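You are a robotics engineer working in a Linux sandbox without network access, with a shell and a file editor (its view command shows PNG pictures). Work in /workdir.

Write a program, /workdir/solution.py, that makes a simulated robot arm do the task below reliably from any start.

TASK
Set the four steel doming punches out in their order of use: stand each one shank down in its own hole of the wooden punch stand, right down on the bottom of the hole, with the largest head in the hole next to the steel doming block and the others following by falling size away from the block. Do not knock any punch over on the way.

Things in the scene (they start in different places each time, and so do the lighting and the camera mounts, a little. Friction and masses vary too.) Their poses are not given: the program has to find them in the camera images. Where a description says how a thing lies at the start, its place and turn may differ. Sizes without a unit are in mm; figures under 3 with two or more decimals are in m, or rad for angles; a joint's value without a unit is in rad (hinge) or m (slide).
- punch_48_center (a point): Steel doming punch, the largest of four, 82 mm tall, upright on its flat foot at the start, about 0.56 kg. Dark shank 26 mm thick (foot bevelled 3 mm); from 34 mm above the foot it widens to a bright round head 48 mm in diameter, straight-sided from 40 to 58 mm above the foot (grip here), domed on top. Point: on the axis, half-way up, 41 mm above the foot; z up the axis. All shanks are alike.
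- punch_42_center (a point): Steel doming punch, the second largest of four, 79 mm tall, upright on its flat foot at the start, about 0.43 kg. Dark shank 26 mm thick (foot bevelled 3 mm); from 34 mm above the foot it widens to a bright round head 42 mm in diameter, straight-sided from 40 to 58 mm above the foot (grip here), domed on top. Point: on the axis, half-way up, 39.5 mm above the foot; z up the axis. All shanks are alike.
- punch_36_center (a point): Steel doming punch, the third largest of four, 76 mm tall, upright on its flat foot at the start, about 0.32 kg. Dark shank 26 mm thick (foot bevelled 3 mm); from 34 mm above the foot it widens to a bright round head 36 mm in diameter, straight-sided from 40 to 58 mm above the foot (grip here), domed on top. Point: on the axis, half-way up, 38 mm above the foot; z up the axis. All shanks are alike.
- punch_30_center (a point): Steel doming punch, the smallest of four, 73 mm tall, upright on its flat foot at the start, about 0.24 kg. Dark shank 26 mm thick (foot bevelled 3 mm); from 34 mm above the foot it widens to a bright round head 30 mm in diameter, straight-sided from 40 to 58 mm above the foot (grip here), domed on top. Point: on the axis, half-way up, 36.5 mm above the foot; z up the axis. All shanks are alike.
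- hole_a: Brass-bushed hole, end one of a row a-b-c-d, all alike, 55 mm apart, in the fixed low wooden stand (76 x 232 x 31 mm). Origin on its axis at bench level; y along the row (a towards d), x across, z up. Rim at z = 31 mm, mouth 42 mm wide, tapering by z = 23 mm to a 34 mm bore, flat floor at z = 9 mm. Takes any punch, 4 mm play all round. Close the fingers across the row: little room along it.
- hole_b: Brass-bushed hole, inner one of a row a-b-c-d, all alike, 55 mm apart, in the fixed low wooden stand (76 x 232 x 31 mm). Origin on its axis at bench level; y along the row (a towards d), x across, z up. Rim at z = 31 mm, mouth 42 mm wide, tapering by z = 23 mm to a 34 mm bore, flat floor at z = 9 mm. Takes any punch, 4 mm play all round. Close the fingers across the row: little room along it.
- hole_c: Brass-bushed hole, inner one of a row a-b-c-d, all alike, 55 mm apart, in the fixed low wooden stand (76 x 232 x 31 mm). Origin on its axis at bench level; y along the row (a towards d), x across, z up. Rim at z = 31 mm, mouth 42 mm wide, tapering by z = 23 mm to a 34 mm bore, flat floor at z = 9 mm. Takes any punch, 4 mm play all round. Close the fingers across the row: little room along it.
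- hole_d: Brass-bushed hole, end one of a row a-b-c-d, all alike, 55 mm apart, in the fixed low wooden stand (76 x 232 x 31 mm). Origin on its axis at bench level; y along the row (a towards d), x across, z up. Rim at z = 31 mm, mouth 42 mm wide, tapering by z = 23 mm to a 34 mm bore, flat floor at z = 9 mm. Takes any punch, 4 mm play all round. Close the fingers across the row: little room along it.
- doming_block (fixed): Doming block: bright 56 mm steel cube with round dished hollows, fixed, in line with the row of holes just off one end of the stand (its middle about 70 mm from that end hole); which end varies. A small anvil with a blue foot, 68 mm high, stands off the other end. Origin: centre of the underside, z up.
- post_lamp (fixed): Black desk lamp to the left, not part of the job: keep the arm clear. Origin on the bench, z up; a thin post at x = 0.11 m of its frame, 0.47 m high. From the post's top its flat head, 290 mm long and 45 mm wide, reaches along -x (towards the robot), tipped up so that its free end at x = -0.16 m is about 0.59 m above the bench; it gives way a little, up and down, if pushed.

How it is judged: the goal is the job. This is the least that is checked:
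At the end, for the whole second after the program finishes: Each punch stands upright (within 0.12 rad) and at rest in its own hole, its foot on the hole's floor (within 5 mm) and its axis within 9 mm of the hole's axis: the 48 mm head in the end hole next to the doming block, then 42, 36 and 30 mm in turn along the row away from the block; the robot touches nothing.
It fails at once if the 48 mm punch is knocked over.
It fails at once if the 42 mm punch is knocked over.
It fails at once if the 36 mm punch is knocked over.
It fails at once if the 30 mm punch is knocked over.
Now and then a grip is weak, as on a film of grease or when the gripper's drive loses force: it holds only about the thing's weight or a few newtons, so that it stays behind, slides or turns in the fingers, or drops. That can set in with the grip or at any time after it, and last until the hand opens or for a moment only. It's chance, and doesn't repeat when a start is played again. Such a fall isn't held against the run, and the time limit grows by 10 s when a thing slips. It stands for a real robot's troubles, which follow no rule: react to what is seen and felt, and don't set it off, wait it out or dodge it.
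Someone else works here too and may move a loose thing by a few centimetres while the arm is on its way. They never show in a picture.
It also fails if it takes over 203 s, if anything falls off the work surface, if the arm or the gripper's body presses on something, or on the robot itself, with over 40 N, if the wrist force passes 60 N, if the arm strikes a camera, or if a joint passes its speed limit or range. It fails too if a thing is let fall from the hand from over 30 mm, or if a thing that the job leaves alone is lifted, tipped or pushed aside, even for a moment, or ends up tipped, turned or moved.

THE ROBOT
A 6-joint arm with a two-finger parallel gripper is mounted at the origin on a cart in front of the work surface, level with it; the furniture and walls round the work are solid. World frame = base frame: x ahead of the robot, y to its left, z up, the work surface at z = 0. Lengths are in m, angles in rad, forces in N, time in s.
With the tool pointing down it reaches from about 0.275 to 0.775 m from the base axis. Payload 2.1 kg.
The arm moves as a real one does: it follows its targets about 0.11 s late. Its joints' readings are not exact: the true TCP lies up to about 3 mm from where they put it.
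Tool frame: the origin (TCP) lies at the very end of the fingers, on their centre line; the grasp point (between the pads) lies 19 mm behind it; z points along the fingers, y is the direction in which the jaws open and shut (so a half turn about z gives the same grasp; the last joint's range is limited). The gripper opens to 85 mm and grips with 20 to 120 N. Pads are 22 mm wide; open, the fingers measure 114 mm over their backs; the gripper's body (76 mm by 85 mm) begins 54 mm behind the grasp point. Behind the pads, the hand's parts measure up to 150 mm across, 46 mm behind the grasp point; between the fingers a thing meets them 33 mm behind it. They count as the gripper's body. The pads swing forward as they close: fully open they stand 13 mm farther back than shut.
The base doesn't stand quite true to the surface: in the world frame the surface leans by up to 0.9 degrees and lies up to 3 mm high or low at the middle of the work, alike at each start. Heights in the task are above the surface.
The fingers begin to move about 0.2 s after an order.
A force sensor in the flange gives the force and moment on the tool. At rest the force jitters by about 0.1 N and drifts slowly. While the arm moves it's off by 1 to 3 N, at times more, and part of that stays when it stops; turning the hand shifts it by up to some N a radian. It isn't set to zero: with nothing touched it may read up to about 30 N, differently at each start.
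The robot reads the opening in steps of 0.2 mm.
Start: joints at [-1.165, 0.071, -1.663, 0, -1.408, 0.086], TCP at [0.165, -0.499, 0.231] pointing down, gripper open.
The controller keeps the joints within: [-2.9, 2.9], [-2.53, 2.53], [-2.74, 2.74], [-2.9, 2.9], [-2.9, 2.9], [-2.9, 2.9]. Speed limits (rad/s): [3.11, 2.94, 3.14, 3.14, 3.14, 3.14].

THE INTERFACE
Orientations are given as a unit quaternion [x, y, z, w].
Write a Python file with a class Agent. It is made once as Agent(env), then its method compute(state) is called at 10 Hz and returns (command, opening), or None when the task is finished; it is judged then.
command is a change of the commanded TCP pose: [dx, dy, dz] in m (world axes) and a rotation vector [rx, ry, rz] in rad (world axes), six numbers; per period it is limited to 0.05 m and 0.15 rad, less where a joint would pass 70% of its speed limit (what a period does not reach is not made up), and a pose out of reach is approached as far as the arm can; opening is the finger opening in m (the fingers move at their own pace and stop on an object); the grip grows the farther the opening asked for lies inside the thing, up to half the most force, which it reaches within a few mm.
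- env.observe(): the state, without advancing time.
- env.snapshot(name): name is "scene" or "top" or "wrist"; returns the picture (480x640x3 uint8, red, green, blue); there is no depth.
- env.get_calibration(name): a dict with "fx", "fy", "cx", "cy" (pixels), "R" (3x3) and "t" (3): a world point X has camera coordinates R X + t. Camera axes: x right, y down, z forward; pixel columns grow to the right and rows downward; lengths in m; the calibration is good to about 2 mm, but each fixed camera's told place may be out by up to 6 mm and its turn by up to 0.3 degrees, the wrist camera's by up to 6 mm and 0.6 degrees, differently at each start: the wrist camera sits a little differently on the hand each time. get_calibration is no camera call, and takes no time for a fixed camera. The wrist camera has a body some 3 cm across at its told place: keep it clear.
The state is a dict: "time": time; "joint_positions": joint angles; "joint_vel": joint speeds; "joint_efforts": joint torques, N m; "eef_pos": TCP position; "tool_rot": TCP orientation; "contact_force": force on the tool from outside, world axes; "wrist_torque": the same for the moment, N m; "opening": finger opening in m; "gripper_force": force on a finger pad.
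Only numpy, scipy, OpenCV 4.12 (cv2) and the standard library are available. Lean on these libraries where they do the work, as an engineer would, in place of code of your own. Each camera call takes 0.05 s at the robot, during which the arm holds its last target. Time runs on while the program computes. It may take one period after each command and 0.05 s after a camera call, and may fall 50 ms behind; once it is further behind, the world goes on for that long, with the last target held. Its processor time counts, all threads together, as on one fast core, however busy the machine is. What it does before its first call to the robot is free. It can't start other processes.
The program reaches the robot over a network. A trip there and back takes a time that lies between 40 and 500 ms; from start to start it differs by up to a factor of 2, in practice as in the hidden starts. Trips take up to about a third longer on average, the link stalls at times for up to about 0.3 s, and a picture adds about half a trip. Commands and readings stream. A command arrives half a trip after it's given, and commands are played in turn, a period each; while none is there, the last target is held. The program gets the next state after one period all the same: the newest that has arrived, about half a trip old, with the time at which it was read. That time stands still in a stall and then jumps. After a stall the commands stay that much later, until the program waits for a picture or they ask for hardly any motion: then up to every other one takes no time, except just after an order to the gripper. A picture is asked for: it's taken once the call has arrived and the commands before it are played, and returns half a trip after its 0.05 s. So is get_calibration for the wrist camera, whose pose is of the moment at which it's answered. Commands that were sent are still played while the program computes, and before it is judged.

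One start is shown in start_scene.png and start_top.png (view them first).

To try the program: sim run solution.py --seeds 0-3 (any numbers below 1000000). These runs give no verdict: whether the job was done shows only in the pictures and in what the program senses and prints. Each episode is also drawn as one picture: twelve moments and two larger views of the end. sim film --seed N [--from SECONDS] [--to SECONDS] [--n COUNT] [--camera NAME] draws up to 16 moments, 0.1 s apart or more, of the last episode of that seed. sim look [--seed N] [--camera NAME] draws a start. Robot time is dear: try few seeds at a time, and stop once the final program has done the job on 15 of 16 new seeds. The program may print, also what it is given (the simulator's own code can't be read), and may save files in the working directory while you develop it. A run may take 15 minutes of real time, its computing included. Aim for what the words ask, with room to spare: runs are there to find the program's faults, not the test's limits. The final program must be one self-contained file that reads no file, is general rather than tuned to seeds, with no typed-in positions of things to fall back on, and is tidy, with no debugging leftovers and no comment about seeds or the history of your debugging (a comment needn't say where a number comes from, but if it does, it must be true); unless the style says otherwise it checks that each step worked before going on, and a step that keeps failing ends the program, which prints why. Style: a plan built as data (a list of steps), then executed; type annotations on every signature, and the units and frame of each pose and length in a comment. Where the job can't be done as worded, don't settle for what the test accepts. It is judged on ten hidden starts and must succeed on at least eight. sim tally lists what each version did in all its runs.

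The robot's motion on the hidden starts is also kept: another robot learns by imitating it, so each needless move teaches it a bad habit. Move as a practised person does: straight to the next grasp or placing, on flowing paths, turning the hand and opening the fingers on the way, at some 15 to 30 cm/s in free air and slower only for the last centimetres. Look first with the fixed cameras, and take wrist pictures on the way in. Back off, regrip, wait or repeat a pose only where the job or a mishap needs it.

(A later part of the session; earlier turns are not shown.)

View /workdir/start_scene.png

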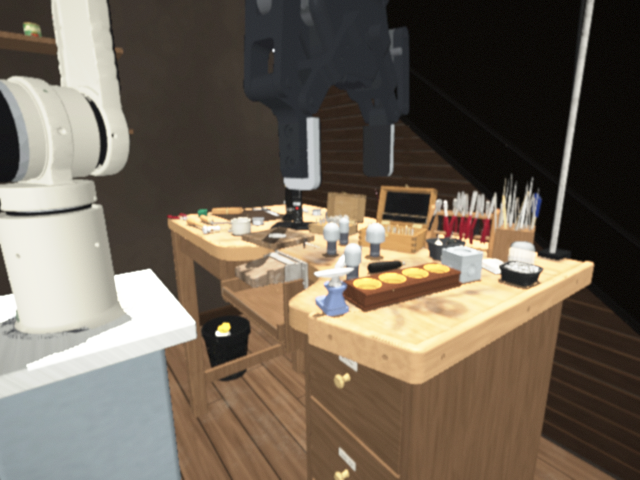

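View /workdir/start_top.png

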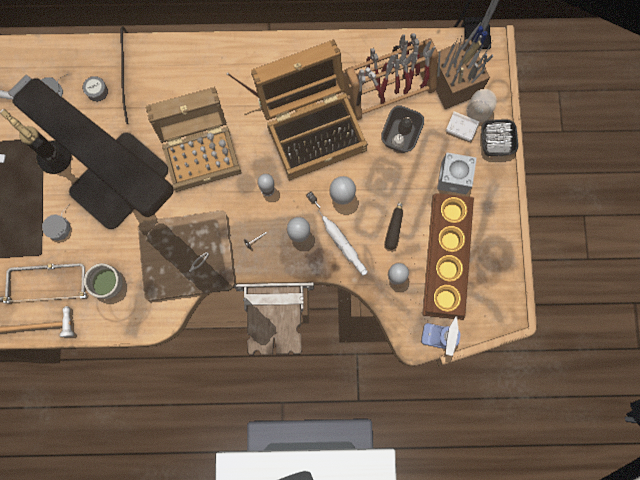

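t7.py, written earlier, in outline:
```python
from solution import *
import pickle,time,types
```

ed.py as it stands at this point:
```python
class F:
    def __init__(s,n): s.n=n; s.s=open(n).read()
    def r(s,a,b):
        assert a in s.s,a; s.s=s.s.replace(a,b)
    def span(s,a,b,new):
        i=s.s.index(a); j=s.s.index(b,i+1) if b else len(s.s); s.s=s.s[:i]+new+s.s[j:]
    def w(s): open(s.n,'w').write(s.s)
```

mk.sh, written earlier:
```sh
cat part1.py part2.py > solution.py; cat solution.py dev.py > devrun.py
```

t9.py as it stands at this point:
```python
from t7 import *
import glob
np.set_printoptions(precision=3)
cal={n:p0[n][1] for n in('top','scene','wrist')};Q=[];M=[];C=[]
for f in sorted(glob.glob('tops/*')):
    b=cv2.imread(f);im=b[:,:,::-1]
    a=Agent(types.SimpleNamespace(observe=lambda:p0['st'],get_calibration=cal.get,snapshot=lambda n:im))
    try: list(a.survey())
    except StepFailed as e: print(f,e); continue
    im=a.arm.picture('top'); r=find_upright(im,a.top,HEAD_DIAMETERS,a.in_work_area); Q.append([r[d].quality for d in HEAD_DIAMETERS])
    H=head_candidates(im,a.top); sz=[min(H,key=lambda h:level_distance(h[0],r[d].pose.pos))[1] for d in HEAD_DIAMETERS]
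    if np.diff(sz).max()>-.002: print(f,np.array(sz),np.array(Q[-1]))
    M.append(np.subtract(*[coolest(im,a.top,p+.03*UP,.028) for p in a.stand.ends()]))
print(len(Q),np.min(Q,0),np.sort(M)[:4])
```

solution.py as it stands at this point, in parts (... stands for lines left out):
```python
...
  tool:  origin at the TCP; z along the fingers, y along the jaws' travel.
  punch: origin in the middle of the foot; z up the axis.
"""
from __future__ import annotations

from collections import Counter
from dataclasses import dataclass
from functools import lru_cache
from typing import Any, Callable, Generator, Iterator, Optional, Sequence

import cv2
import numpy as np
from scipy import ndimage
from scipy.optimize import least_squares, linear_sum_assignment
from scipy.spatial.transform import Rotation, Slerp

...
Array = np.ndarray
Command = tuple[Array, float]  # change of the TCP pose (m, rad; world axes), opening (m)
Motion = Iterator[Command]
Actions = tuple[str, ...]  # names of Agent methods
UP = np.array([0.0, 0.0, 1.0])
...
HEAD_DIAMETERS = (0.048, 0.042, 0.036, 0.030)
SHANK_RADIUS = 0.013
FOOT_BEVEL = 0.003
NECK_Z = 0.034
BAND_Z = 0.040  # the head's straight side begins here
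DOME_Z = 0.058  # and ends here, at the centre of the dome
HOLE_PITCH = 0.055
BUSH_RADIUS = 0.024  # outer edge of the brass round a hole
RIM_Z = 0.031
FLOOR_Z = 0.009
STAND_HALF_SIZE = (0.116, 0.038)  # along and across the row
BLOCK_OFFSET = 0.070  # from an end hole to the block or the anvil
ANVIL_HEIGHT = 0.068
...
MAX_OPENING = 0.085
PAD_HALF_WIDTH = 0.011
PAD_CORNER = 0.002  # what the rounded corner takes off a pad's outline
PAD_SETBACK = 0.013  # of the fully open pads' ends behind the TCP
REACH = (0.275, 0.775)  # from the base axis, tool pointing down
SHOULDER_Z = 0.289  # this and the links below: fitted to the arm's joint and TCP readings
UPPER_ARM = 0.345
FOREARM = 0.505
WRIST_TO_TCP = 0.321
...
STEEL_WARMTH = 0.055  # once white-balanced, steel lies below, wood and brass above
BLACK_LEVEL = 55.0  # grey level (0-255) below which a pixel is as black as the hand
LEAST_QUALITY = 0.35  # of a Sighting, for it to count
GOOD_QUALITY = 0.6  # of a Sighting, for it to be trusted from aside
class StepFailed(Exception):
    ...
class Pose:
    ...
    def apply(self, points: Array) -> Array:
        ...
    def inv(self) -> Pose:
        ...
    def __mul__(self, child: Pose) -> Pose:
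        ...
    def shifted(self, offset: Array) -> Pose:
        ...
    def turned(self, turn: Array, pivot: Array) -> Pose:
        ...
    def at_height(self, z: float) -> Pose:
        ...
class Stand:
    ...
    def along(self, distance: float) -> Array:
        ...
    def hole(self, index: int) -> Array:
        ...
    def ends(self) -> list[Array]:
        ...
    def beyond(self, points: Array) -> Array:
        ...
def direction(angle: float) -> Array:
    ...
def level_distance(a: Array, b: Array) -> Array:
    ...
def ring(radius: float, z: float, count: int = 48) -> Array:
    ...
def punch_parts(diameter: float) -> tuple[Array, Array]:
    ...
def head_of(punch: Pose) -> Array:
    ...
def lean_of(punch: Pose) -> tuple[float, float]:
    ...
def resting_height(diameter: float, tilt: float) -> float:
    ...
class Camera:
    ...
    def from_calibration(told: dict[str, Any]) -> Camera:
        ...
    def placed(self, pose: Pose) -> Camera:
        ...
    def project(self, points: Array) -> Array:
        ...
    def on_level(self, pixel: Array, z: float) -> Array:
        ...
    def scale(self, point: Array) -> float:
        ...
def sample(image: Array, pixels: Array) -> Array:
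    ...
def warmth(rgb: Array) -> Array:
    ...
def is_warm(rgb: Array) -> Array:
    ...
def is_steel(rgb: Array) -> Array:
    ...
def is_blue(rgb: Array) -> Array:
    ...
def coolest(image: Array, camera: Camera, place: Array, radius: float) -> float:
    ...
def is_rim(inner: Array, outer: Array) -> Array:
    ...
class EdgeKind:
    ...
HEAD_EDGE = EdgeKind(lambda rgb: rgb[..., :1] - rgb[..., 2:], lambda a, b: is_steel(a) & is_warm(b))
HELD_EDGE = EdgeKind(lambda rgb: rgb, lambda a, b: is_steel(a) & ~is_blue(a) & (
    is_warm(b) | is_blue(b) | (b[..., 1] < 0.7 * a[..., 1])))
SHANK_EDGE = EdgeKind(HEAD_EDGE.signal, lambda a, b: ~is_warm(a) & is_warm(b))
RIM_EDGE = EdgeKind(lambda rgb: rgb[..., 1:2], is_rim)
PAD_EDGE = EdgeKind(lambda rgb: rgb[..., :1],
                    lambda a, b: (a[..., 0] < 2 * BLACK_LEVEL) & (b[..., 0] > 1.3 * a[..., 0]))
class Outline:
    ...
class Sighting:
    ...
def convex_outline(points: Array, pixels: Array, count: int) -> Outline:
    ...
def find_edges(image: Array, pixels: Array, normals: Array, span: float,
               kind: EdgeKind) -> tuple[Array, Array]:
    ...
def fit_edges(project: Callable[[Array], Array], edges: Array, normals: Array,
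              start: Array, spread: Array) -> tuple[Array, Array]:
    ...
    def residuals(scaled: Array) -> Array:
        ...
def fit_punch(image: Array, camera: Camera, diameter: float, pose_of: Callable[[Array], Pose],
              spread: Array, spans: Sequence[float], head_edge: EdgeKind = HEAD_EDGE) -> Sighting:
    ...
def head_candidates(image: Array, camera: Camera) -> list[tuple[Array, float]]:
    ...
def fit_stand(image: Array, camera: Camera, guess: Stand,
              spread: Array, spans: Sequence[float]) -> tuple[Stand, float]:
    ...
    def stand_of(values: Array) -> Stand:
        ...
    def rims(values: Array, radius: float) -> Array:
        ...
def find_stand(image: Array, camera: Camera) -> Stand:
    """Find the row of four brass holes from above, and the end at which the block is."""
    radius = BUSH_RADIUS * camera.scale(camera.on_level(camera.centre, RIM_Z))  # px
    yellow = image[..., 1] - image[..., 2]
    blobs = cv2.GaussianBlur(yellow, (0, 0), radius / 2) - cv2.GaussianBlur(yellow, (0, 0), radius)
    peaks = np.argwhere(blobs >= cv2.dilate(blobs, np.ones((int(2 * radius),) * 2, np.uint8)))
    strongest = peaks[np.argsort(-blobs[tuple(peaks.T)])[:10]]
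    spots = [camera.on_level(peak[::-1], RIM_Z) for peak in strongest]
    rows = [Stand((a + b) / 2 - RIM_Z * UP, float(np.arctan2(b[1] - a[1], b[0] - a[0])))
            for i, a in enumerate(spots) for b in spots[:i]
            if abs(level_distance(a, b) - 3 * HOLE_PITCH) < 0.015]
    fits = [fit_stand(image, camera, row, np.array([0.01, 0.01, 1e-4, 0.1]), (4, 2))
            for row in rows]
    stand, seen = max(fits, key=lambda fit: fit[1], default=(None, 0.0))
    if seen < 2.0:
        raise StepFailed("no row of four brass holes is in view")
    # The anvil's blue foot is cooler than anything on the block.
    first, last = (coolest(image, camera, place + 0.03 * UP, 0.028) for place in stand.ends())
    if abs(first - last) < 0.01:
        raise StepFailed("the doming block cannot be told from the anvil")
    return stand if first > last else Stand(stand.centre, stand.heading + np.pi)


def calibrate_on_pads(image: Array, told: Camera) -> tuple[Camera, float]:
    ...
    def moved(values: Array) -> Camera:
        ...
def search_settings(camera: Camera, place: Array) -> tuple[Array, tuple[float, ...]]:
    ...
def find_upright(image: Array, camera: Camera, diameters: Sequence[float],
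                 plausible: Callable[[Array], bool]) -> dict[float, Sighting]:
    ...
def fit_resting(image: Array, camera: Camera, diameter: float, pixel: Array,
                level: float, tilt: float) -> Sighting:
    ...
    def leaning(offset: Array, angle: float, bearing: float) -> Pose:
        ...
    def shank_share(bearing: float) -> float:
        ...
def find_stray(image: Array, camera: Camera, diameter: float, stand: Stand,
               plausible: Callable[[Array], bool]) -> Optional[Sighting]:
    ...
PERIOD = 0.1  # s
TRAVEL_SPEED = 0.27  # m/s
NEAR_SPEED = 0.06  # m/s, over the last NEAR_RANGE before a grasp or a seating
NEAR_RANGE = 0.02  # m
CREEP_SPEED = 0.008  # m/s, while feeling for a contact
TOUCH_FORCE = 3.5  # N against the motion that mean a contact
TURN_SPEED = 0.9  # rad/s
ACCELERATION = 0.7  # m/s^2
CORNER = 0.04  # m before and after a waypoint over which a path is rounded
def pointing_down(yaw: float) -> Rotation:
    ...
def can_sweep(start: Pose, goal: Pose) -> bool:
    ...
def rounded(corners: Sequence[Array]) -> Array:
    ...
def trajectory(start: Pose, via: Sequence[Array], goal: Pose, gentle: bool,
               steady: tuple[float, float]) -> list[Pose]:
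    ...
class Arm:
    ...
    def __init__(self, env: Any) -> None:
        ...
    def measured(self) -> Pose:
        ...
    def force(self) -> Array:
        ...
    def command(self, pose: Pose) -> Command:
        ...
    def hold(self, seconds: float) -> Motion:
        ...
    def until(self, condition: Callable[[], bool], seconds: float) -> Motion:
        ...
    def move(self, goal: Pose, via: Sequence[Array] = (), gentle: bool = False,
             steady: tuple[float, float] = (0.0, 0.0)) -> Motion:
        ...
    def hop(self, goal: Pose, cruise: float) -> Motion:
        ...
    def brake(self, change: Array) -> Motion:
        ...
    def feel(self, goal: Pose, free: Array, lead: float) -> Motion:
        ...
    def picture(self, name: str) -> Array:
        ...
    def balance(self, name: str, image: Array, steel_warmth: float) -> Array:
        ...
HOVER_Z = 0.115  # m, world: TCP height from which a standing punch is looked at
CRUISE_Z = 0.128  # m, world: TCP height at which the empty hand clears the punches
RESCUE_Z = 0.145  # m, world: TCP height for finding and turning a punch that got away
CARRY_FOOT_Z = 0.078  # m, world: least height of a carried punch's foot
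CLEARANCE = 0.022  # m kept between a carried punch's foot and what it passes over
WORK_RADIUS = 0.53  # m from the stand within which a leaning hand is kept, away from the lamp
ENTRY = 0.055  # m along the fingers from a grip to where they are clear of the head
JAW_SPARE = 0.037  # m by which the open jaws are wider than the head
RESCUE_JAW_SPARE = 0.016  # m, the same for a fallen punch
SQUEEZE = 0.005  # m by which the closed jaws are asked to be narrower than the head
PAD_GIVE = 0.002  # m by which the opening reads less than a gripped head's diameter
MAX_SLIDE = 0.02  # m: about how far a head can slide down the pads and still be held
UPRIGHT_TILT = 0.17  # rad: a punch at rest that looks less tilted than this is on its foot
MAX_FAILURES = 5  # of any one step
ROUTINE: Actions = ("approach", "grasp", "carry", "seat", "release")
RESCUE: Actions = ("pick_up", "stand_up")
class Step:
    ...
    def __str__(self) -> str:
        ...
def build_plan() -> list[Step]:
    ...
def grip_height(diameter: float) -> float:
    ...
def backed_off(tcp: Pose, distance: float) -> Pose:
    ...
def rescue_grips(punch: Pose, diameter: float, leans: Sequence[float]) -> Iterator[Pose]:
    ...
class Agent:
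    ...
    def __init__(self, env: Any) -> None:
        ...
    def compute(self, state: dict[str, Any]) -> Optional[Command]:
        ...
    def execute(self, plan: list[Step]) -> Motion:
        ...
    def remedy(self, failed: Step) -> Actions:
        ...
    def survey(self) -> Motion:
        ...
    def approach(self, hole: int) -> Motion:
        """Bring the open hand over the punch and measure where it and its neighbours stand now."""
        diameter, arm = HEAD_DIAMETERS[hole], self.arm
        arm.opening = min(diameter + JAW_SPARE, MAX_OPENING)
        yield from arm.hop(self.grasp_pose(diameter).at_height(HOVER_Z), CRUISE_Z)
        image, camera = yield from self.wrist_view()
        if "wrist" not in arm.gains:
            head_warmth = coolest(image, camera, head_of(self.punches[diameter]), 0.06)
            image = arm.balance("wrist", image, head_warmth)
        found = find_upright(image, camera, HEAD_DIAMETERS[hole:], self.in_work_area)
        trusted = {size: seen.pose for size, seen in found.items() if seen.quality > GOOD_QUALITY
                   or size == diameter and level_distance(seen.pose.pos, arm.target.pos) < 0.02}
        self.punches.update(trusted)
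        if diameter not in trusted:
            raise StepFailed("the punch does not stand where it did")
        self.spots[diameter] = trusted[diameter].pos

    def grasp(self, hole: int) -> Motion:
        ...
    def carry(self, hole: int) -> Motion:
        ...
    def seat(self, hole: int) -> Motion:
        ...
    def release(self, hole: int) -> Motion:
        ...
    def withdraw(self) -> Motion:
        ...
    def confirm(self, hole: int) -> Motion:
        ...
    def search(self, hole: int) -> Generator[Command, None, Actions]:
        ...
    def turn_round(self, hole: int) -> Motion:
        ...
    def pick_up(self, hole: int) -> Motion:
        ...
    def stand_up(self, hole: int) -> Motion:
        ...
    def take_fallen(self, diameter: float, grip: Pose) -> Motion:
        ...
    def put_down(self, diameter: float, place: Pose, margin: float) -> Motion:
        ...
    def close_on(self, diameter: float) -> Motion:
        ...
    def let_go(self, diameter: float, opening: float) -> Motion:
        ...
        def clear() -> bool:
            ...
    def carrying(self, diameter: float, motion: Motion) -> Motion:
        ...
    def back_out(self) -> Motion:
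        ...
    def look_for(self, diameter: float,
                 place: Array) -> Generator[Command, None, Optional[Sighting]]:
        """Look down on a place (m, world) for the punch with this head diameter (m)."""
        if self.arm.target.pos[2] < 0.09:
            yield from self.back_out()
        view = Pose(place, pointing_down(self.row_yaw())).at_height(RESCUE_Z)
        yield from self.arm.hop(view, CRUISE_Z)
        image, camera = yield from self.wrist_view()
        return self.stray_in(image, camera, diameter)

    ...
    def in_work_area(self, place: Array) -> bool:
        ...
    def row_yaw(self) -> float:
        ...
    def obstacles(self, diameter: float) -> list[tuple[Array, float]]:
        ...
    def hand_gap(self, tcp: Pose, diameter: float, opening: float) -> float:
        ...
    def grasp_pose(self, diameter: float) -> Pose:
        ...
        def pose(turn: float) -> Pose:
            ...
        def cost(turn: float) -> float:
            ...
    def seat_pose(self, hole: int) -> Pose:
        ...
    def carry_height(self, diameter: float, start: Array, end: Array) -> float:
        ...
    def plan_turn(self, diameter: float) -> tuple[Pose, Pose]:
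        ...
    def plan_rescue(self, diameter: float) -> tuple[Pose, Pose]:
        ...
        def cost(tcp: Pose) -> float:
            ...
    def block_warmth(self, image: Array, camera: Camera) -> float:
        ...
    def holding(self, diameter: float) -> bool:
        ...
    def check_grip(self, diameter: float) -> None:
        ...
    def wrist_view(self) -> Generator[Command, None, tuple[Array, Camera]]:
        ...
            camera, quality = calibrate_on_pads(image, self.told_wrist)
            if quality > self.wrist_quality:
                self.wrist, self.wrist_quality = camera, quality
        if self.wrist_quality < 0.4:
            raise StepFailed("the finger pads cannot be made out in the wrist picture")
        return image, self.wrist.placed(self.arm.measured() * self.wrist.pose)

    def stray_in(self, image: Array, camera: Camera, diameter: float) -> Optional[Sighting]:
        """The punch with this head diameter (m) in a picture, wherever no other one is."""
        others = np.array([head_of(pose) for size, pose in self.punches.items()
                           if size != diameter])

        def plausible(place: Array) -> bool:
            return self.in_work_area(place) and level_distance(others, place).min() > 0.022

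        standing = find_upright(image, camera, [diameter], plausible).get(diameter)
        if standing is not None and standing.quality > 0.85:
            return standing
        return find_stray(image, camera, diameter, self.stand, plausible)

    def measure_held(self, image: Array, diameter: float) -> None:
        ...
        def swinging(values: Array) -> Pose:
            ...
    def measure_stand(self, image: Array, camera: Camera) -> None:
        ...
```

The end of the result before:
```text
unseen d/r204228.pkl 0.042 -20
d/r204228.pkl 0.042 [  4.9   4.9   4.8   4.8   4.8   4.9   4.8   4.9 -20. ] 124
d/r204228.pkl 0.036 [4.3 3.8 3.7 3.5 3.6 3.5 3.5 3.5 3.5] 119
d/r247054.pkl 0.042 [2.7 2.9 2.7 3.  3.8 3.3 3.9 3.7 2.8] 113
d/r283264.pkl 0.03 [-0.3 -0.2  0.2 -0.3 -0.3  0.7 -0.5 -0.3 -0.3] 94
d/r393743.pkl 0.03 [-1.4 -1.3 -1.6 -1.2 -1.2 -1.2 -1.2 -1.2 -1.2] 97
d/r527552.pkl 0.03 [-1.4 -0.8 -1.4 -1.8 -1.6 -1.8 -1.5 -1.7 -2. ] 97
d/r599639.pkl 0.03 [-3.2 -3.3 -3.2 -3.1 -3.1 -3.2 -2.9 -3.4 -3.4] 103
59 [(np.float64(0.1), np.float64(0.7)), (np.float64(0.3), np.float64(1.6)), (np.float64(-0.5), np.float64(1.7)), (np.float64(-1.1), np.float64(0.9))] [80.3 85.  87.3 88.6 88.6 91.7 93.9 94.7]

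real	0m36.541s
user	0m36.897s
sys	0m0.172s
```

```bash
cd /workdir; sim run solution.py --seeds 600-607 | grep -v "drawn\|printed" | tee a.txt; [ $(grep -c "All four" a.txt) -ge 7 ] && sim run solution.py --seeds 608-615 | grep -v "drawn\|printed"; python - <<'E'
import glob,cv2,numpy as np
O=[]
for s in range(600,616):
    b=cv2.imread(glob.glob(f'pics/film_*_{s}.png')[0])
    O.append(np.hstack([cv2.resize(b[530:620,1020:1170],(400,240),interpolation=cv2.INTER_CUBIC),cv2.resize(b[675:,100:500],(213,240))]))
O+=[O[0]*0]*2
cv2.imwrite('m1.png',np.vstack([np.hstack(O[i:i+3]) for i in range(0,18,3)]))
E
sim tally
```

View /workdir/m1.png

```text
seed 600: ran (4.37 s)
  peaks (forces smoothed over 0.04 s; joint_speed as a share of its limit): {'wrist_N': 0.04, 'joint_speed': 0.0}
    0.8 s: survey failed: no row of four brass holes is in view
    1.2 s: survey failed: no row of four brass holes is in view
    1.9 s: survey failed: no row of four brass holes is in view
    2.4 s: survey failed: no row of four brass holes is in view
    2.9 s: survey failed: no row of four brass holes is in view
    Giving up, as survey keeps failing: no row of four brass holes is in view
seed 601: ran (47.53 s, 0.62 s of it while the program computed)
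  peaks (forces smoothed over 0.04 s; joint_speed as a share of its limit): {'wrist_N': 12.85, 'joint_speed': 0.34}
    All four punches stand in their holes.
seed 602: ran (57.29 s, 1.8 s of it while the program computed)
  peaks (forces smoothed over 0.04 s; joint_speed as a share of its limit): {'wrist_N': 13.05, 'joint_speed': 0.39}
    28.4 s: approach (36 mm punch) failed: the punch does not stand where it did
    All four punches stand in their holes.
seed 603: ran (47.63 s, 0.47 s of it while the program computed)
  peaks (forces smoothed over 0.04 s; joint_speed as a share of its limit): {'wrist_N': 14.41, 'joint_speed': 0.29}
    All four punches stand in their holes.
seed 604: ran (49.16 s, 0.56 s of it while the program computed)
  peaks (forces smoothed over 0.04 s; joint_speed as a share of its limit): {'wrist_N': 19.7, 'joint_speed': 0.32}; upsets: ['punch_48 was moved 19 mm at 3.6 s']
    All four punches stand in their holes.
seed 605: ran (49.99 s, 0.37 s of it while the program computed)
  peaks (forces smoothed over 0.04 s; joint_speed as a share of its limit): {'wrist_N': 14.55, 'joint_speed': 0.38}
    All four punches stand in their holes.
seed 606: ran (47.93 s, 0.5 s of it while the program computed)
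  peaks (forces smoothed over 0.04 s; joint_speed as a share of its limit): {'wrist_N': 16.76, 'joint_speed': 0.33}; upsets: ['punch_48 was moved 31 mm at 2.5 s']
    All four punches stand in their holes.
seed 607: ran (46.93 s, 0.57 s of it while the program computed)
  peaks (forces smoothed over 0.04 s; joint_speed as a share of its limit): {'wrist_N': 12.26, 'joint_speed': 0.38}; upsets: ['punch_48 was moved 21 mm at 3.3 s']
    All four punches stand in their holes.
8 run
seed 608: ran (51.11 s, 0.62 s of it while the program computed)
  peaks (forces smoothed over 0.04 s; joint_speed as a share of its limit): {'wrist_N': 14.03, 'joint_speed': 0.25}; upsets: ['punch_48 was moved 16 mm at 3.6 s']
    28.2 s: carry (36 mm punch) failed: the punch has slipped out of the hand
    All four punches stand in their holes.
seed 609: ran (46.81 s, 0.6 s of it while the program computed)
  peaks (forces smoothed over 0.04 s; joint_speed as a share of its limit): {'wrist_N': 16.21, 'joint_speed': 0.36}; upsets: ['punch_48 was moved 28 mm at 3.5 s']
    All four punches stand in their holes.
seed 610: ran (53.16 s, 0.57 s of it while the program computed)
  peaks (forces smoothed over 0.04 s; joint_speed as a share of its limit): {'wrist_N': 13.33, 'joint_speed': 0.41}
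    All four punches stand in their holes.
seed 611: ran (54.3 s, 0.53 s of it while the program computed)
  peaks (forces smoothed over 0.04 s; joint_speed as a share of its limit): {'wrist_N': 14.17, 'joint_speed': 0.34}
    All four punches stand in their holes.
seed 612: ran (44.27 s, 0.47 s of it while the program computed)
  peaks (forces smoothed over 0.04 s; joint_speed as a share of its limit): {'wrist_N': 14.96, 'joint_speed': 0.41}
    All four punches stand in their holes.
seed 613: ran (44.73 s, 0.58 s of it while the program computed)
  peaks (forces smoothed over 0.04 s; joint_speed as a share of its limit): {'wrist_N': 13.74, 'joint_speed': 0.29}
    All four punches stand in their holes.
seed 614: ran (47.92 s, 0.62 s of it while the program computed)
  peaks (forces smoothed over 0.04 s; joint_speed as a share of its limit): {'wrist_N': 16.68, 'joint_speed': 0.32}
    All four punches stand in their holes.
seed 615: ran (46.62 s, 0.58 s of it while the program computed)
  peaks (forces smoothed over 0.04 s; joint_speed as a share of its limit): {'wrist_N': 15.41, 'joint_speed': 0.32}; upsets: ['punch_48 was moved 25 mm at 2.6 s']
    All four punches stand in their holes.
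8 run
versions 1-5: 16 runs
version 6, devrun.py: 4 runs, on seeds 4-7; peak wrist force 36 N, highest fall 0 mm, largest shift of a thing to be left alone 0 mm
version 7, droptest.py: 2 runs, on seeds 9-10; peak wrist force 16 N, highest fall 68 mm, largest shift of a thing to be left alone 0 mm
version 8, droptest.py: 2 runs, on seeds 12-13; peak wrist force 14 N, highest fall 869 mm, largest shift of a thing to be left alone 0 mm
version 9, droptest.py: 3 runs, on seeds 13-15; peak wrist force 60 N, highest fall 50 mm, largest shift of a thing to be left alone 12 mm
version 10, droptest.py: 2 runs, on seeds 15-16; peak wrist force 62 N, highest fall 52 mm, largest shift of a thing to be left alone 28 mm
version 11, droptest.py: 2 runs, on seeds 15-16; peak wrist force 60 N, highest fall 54 mm, largest shift of a thing to be left alone 21 mm
version 12, droptest2.py: 2 runs, on seeds 13,15; peak wrist force 27 N, highest fall 43 mm, largest shift of a thing to be left alone 4 mm
version 13, solution.py: 8 runs, on seeds 100-107; peak wrist force 16 N, highest fall 0 mm, largest shift of a thing to be left alone 0 mm
version 14, devrun.py: 3 runs, on seeds 100,317,382; peak wrist force 16 N, highest fall 0 mm, largest shift of a thing to be left alone 0 mm
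version 15, solution.py: 16 runs, on seeds 500-515; peak wrist force 60 N, highest fall 0 mm, largest shift of a thing to be left alone 0 mm
version 16, devrun.py: 1 runs, on seeds 511; peak wrist force 18 N, highest fall 0 mm, largest shift of a thing to be left alone 0 mm
version 17, solution.py as it stands: 16 runs, on seeds 600-615; peak wrist force 20 N, highest fall 0 mm, largest shift of a thing to be left alone 0 mm
Traceback (most recent call last):
  File "<stdin>", line 4, in <module>
IndexError: list index out of range
```

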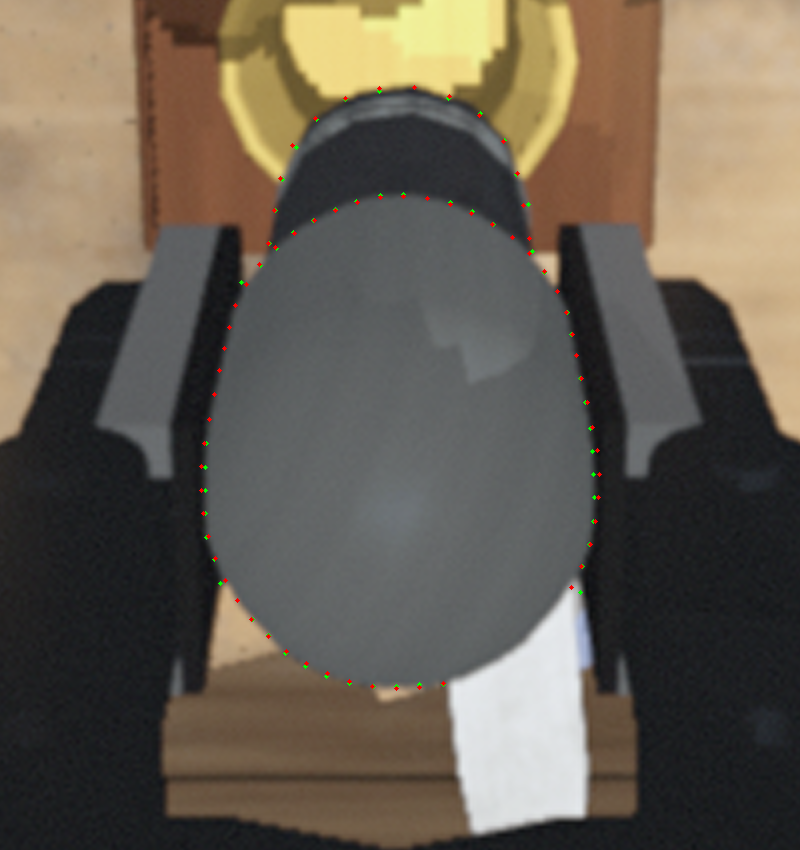

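```bash
cd /workdir; cp $(sim look --seed 600 --camera top | grep -o '/work.*png') tops/600.png; f=$(sim film --seed 602 --from 28.1 --to 28.2 --n 1 --camera wrist | grep -o '/work.*png'); python - $f <<'E'
from t7 import *
import solution,sys
top=Camera.from_calibration(p0['top'][1]);b=cv2.imread('tops/600.png');image=b[:,:,::-1].astype(np.float32)
fs=solution.fit_stand
def g(*a):
    r=fs(*a);print(r[0].centre*1e3,r[1]);return r
solution.fit_stand=g
try: find_stand(image,top)
except StepFailed as e: print(e)
radius=13;yellow=image[...,1]-image[...,2]
blobs = cv2.GaussianBlur(yellow, (0, 0), radius / 2) - cv2.GaussianBlur(yellow, (0, 0), radius)
peaks = np.argwhere(blobs >= cv2.dilate(blobs, np.ones((int(2 * radius),) * 2, np.uint8)))
for p in peaks[np.argsort(-blobs[tuple(peaks.T)])[:10]]: print(p,blobs[tuple(p)]);cv2.circle(b,tuple(p[::-1]),2,(0,0,255),-1)
cv2.imwrite('m1.png',np.hstack([cv2.resize(b,(960,720)),cv2.resize(cv2.imread(sys.argv[1]),(960,720))]))
E
```

View /workdir/m1.png

```text
[ 490.4 -275.6   -0. ] 3.95
[ 486.  -243.2   -0. ] 1.275
[308 465] 19.773228
[250 464] 19.03527
[277 465] 18.123116
[213 461] 11.47884
[175  51] 11.20019
[ 47 495] 10.887651
[165  70] 10.8807745
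[ 46 440] 10.643978
[229 421] 10.628914
[194  49] 10.377569
```

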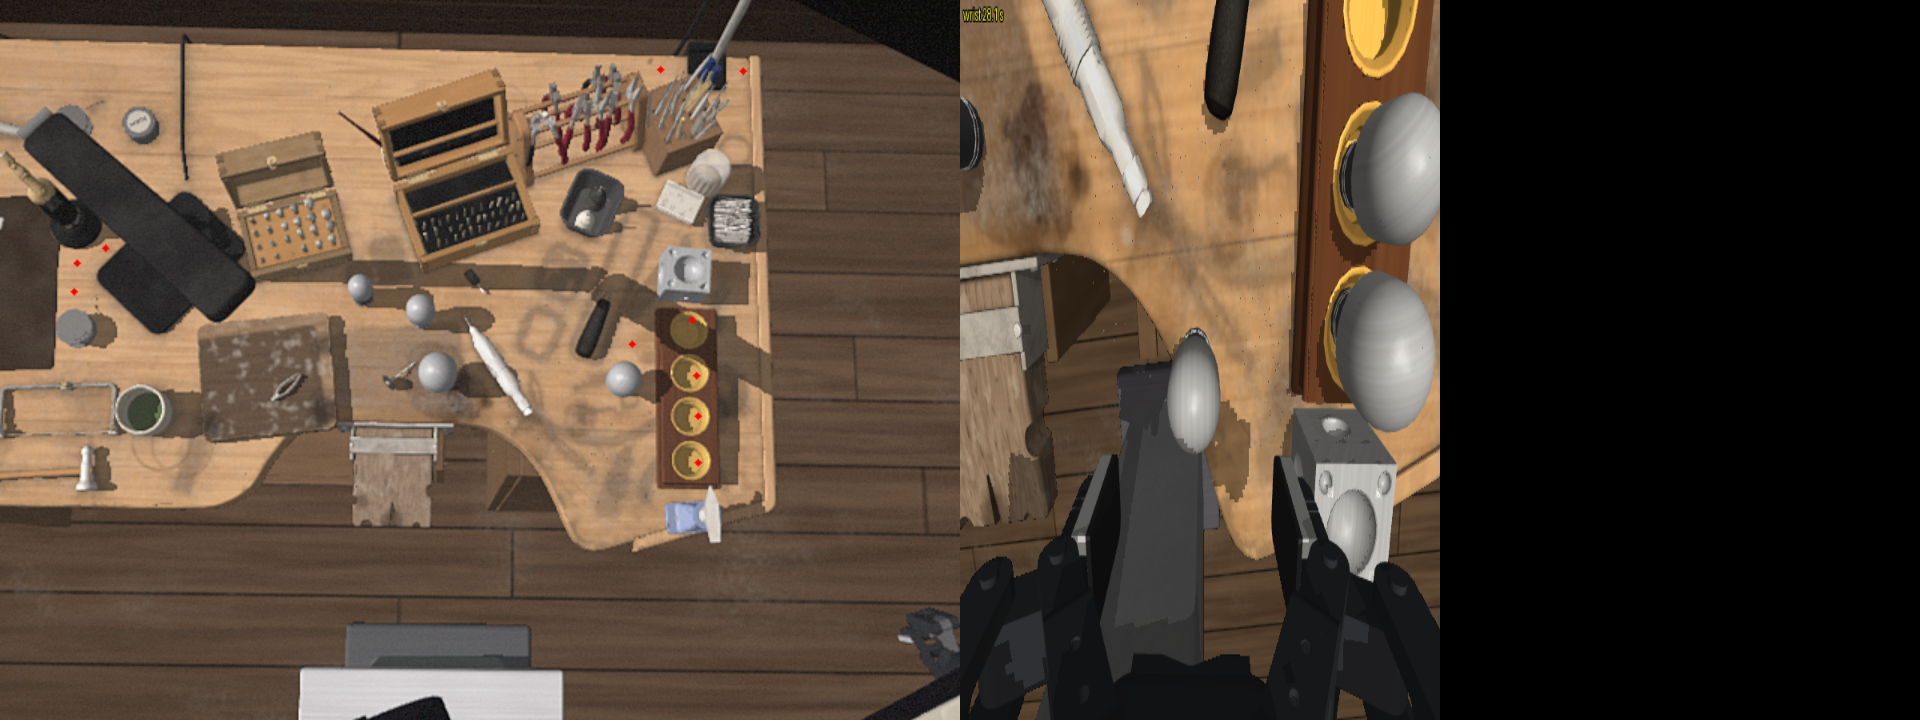

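```bash
cd /workdir; python - <<'E'
from ed import F
f=F('part1.py')
f.r("yellow = image[..., 1] - image[..., 2]","yellow = (image[..., 1] - image[..., 2]) / (image.sum(axis=2) + 100.0)")
f.span("    rows = [","    stand, seen = max",'''    rows = []  # each pair of spots may be the end holes, or an end hole and the far inner one
    for a, b in combinations(spots, 2):
        row = Stand((a + b) / 2 - RIM_Z * UP, float(np.arctan2(b[1] - a[1], b[0] - a[0])))
        rows += [Stand(row.along(offset * HOLE_PITCH), row.heading)
                 for pitches, offset in ((3, 0.0), (2, -0.5), (2, 0.5))
                 if abs(level_distance(a, b) - pitches * HOLE_PITCH) < 0.012]
    fits = [fit_stand(image, camera, row, np.array([0.01, 0.01, 1e-4, 0.1]), (5, 2))
            for row in rows]
''')
f.r("import lru_cache\n","import lru_cache\nfrom itertools import combinations\n")
f.r("if seen < 2.0","if seen < 3.1")
f.w()
f=F('part2.py')
f.r('''        trusted = {size''','''        if diameter not in found and (traced := self.trace_standing(image, camera, diameter)):
            found[diameter] = traced
        trusted = {size''')
f.r("        return self.stray_in(image, camera, diameter)\n","        seen = self.stray_in(image, camera, diameter)\n        return seen or self.trace_standing(image, camera, diameter)\n")
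f.r("    def stray_in",'''    def trace_standing(self, image: Array, camera: Camera, diameter: float) -> Optional[Sighting]:
        """A punch (head in m) standing near its last known place, even against a grey backdrop."""
        foot = head_of(self.punches[diameter]) * [1, 1, 0]  # m, world
        spread, spans = search_settings(camera, foot + DOME_Z * UP)
        starts = [Pose(foot + offset, Rotation.identity())
                  for offset in (np.zeros(3), *ring(0.009, 0.0, 6))]
        seen = max((fit_punch(image, camera, diameter, start.shifted, spread, spans, CONTRAST_EDGE)
                    for start in starts), key=lambda fit: fit.quality)
        return seen if seen.quality > 0.5 and abs(seen.pose.pos[2]) < 0.008 else None

    def stray_in''')
f.w()
E
sed -i 's/HELD_EDGE/CONTRAST_EDGE/g' part1.py part2.py; sh mk.sh; awk 'length>100{print FNR": "$0}' solution.py
sed -i 's/^    M.append/    C.append(fit_stand(im,a.top,a.stand,np.array([.01,.01,1e-4,.1]),(2,))[1]); M.append/; s/np.sort(M)\[:4\]/np.sort(M)[:4],np.sort(C)[:5]/' t9.py; time python t9.py && sim run devrun.py --seeds 600,602 | grep -v "drawn\|held"
```

```text
152 [0.848 0.758 0.786 0.774] [0.042 0.045 0.047 0.048] [3.325 3.725 3.9   3.925 3.925]
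seed 600: ran (47.33 s, 0.72 s of it while the program computed)
  peaks (forces smoothed over 0.04 s; joint_speed as a share of its limit): {'wrist_N': 17.42, 'joint_speed': 0.32}
  printed:
    id 612863
      up 30:[604.3  98.1   0. ] 0.91 36:[577.4  23.2   0. ] 0.93 48:[499.7   0.    0. ] 0.97 42:[ 495.8 -229.2   -0. ] 0.98
      up 36:[584.5  22.3   2.3] 0.95 30:[611.8  98.    0.1] 0.72 48:[506.3  -0.6   3.1] 0.92
      seat short -1.4 t 2.7 [ 0.5 -0.2  3.9]
      up 42:[ 500.1 -228.5    2.7] 0.92
      seat short -0.5 t 2.2 [-0.6  0.8  8. ]
      up 30:[610.8  97.8   0.3] 0.90 36:[583.6  22.2   1.3] 0.87
      seat short 0.4 t 1.5 [-1.7  0.8 15.5]
      up 30:[610.7  97.   -0.3] 0.85
      seat short 0.1 t 2.1 [-0.1 -1.   5.1]
    All four punches stand in their holes.
seed 602: ran (52.5 s, 0.69 s of it while the program computed)
  peaks (forces smoothed over 0.04 s; joint_speed as a share of its limit): {'wrist_N': 12.94, 'joint_speed': 0.39}
  printed:
    id 680124
      up 48:[610.2  64.6  -0. ] 0.98 42:[ 608.5 -149.8    0. ] 0.95 30:[498.4  19.5   0. ] 0.93 36:[ 397.6 -150.4   -0. ] 0.98
      up 48:[611.6  65.8   1. ] 0.92 30:[498.9  19.9   2.1] 0.80
      seat short 0.4 t 1.9 [0.6 2.2 9. ]
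      up 42:[ 609.3 -148.6    0.8] 0.96
      seat short 0.0 t 2.1 [-1.3  1.1  6.3]
      up 
      seat short -0.3 t 2.5 [-0.7  1.3 11.1]
      up 30:[499.5  20.    1. ] 0.86
      seat short -1.8 t 3.6 [0.3 0.3 5. ]
    All four punches stand in their holes.
2 run

real	1m12.762s
user	1m12.673s
sys	0m0.591s
```

```bash
cd /workdir; sed -i 's/if seen < 3.1/if seen < 2.8/' part1.py; sh mk.sh; sim run solution.py --seeds 700-707 | grep -v "drawn\|printed" | tee a.txt; [ $(grep -c "All four" a.txt) -ge 7 ] && sim run solution.py --seeds 708-715 | grep -v "drawn\|printed"; python - <<'E'
import glob,cv2,numpy as np
O=[]
for s in range(700,716):
  for f in glob.glob(f'pics/film_*_{s}.png'):
    b=cv2.imread(f)
    O.append(np.hstack([cv2.resize(b[530:620,1020:1170],(400,240),interpolation=cv2.INTER_CUBIC),cv2.resize(b[675:,100:500],(213,240))]))
O+=[O[0]*0]*(18-len(O))
cv2.imwrite('m1.png',np.vstack([np.hstack(O[i:i+3]) for i in range(0,18,3)]))
import ast
for n in ast.walk(ast.parse(open('/workdir/solution.py').read())):
    if isinstance(n,ast.FunctionDef) and (n.returns is None or any(a.annotation is None and a.arg!='self' for a in n.args.args)): print('unannotated',n.name)
E
sim tally | tail -3; grep -n "print(\|seed\|open(\|pickle" solution.py
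```

View /workdir/m1.png

```text
seed 700: ran (49.43 s, 0.67 s of it while the program computed)
  peaks (forces smoothed over 0.04 s; joint_speed as a share of its limit): {'wrist_N': 12.81, 'joint_speed': 0.35}; upsets: ['punch_48 was moved 31 mm at 3.2 s']
    All four punches stand in their holes.
seed 701: ran (47.17 s, 0.81 s of it while the program computed)
  peaks (forces smoothed over 0.04 s; joint_speed as a share of its limit): {'wrist_N': 17.0, 'joint_speed': 0.42}; upsets: ['punch_48 was moved 23 mm at 3.3 s']
    All four punches stand in their holes.
seed 702: ran (65.48 s, 1.12 s of it while the program computed)
  peaks (forces smoothed over 0.04 s; joint_speed as a share of its limit): {'wrist_N': 17.09, 'joint_speed': 0.29}
    44.5 s: carry (30 mm punch) failed: the punch has slipped out of the hand
    51.0 s: carry (30 mm punch) failed: the punch has slipped out of the hand
    All four punches stand in their holes.
seed 703: ran (50.54 s, 0.57 s of it while the program computed)
  peaks (forces smoothed over 0.04 s; joint_speed as a share of its limit): {'wrist_N': 13.17, 'joint_speed': 0.39}
    All four punches stand in their holes.
seed 704: ran (47.67 s, 0.53 s of it while the program computed)
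  peaks (forces smoothed over 0.04 s; joint_speed as a share of its limit): {'wrist_N': 14.58, 'joint_speed': 0.35}; upsets: ['punch_48 was moved 15 mm at 3.3 s']
    All four punches stand in their holes.
seed 705: ran (46.49 s, 0.63 s of it while the program computed)
  peaks (forces smoothed over 0.04 s; joint_speed as a share of its limit): {'wrist_N': 13.86, 'joint_speed': 0.33}; upsets: ['punch_48 was moved 32 mm at 3.7 s']
    All four punches stand in their holes.
seed 706: ran (62.24 s, 0.66 s of it while the program computed)
  peaks (forces smoothed over 0.04 s; joint_speed as a share of its limit): {'wrist_N': 12.95, 'joint_speed': 0.36}
    22.3 s: carry (42 mm punch) failed: the punch has slipped out of the hand
    27.9 s: carry (42 mm punch) failed: the punch has slipped out of the hand
    All four punches stand in their holes.
seed 707: ran (54.61 s, 0.52 s of it while the program computed)
  peaks (forces smoothed over 0.04 s; joint_speed as a share of its limit): {'wrist_N': 14.04, 'joint_speed': 0.38}
    19.0 s: carry (42 mm punch) failed: the punch has slipped out of the hand
    All four punches stand in their holes.
8 run
seed 708: ran (50.59 s, 0.68 s of it while the program computed)
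  peaks (forces smoothed over 0.04 s; joint_speed as a share of its limit): {'wrist_N': 14.12, 'joint_speed': 0.31}
    All four punches stand in their holes.
seed 709: ran (53.95 s, 0.65 s of it while the program computed)
  peaks (forces smoothed over 0.04 s; joint_speed as a share of its limit): {'wrist_N': 13.51, 'joint_speed': 0.2}; upsets: ['punch_48 was moved 29 mm at 4.5 s']
    All four punches stand in their holes.
seed 710: ran (49.68 s, 0.48 s of it while the program computed)
  peaks (forces smoothed over 0.04 s; joint_speed as a share of its limit): {'wrist_N': 14.98, 'joint_speed': 0.37}
    All four punches stand in their holes.
seed 711: ran (56.03 s, 0.63 s of it while the program computed)
  peaks (forces smoothed over 0.04 s; joint_speed as a share of its limit): {'wrist_N': 16.73, 'joint_speed': 0.29}; upsets: ['punch_48 was moved 17 mm at 3.6 s']
    33.1 s: carry (36 mm punch) failed: the punch has slipped out of the hand
    All four punches stand in their holes.
seed 712: ran (52.9 s, 1.37 s of it while the program computed)
  peaks (forces smoothed over 0.04 s; joint_speed as a share of its limit): {'wrist_N': 13.8, 'joint_speed': 0.38}; upsets: ['punch_48 was moved 18 mm at 4.2 s']
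    39.5 s: carry (30 mm punch) failed: the punch has slipped out of the hand
    All four punches stand in their holes.
seed 713: ran (47.4 s, 0.66 s of it while the program computed)
  peaks (forces smoothed over 0.04 s; joint_speed as a share of its limit): {'wrist_N': 13.24, 'joint_speed': 0.27}; upsets: ['punch_48 was moved 25 mm at 3.8 s']
    All four punches stand in their holes.
seed 714: ran (56.58 s, 0.61 s of it while the program computed)
  peaks (forces smoothed over 0.04 s; joint_speed as a share of its limit): {'wrist_N': 13.66, 'joint_speed': 0.34}
    All four punches stand in their holes.
seed 715: ran (47.77 s, 0.62 s of it while the program computed)
  peaks (forces smoothed over 0.04 s; joint_speed as a share of its limit): {'wrist_N': 15.62, 'joint_speed': 0.29}; upsets: ['punch_48 was moved 33 mm at 3.6 s']
    All four punches stand in their holes.
8 run
version 17, solution.py: 16 runs, on seeds 600-615; peak wrist force 20 N, highest fall 0 mm, largest shift of a thing to be left alone 0 mm
version 18, devrun.py: 2 runs, on seeds 600,602; peak wrist force 17 N, highest fall 0 mm, largest shift of a thing to be left alone 0 mm
version 19, solution.py as it stands: 16 runs, on seeds 700-715; peak wrist force 17 N, highest fall 0 mm, largest shift of a thing to be left alone 0 mm
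777:                print(f"{self.arm.state['time']:.1f} s: {step} failed: {reason}")
780:                    print(f"Giving up, as {step} keeps failing: {reason}")
788:        print("All four punches stand in their holes.")
```

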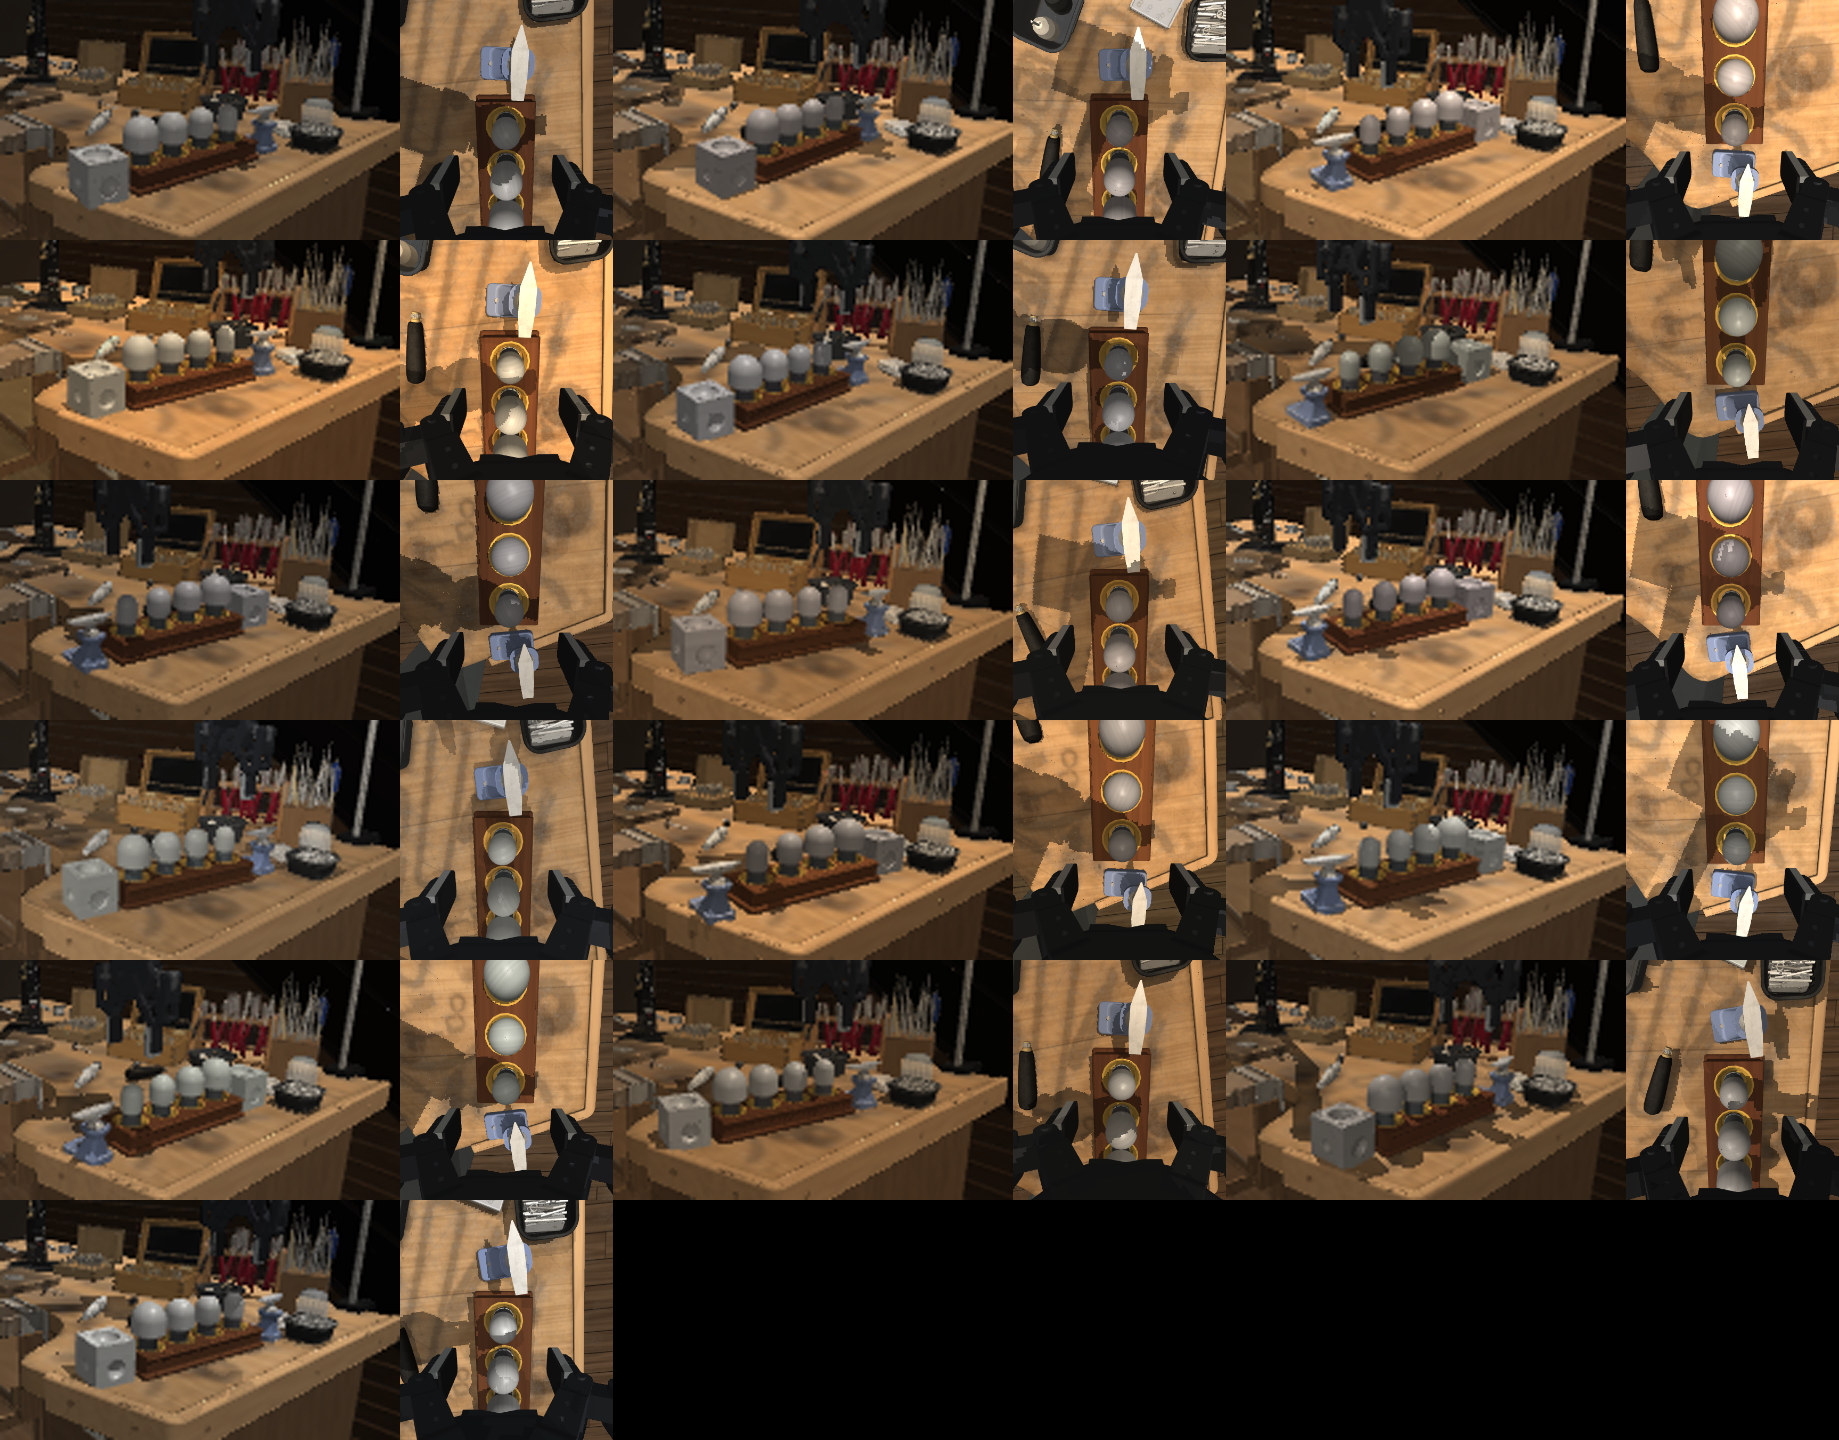

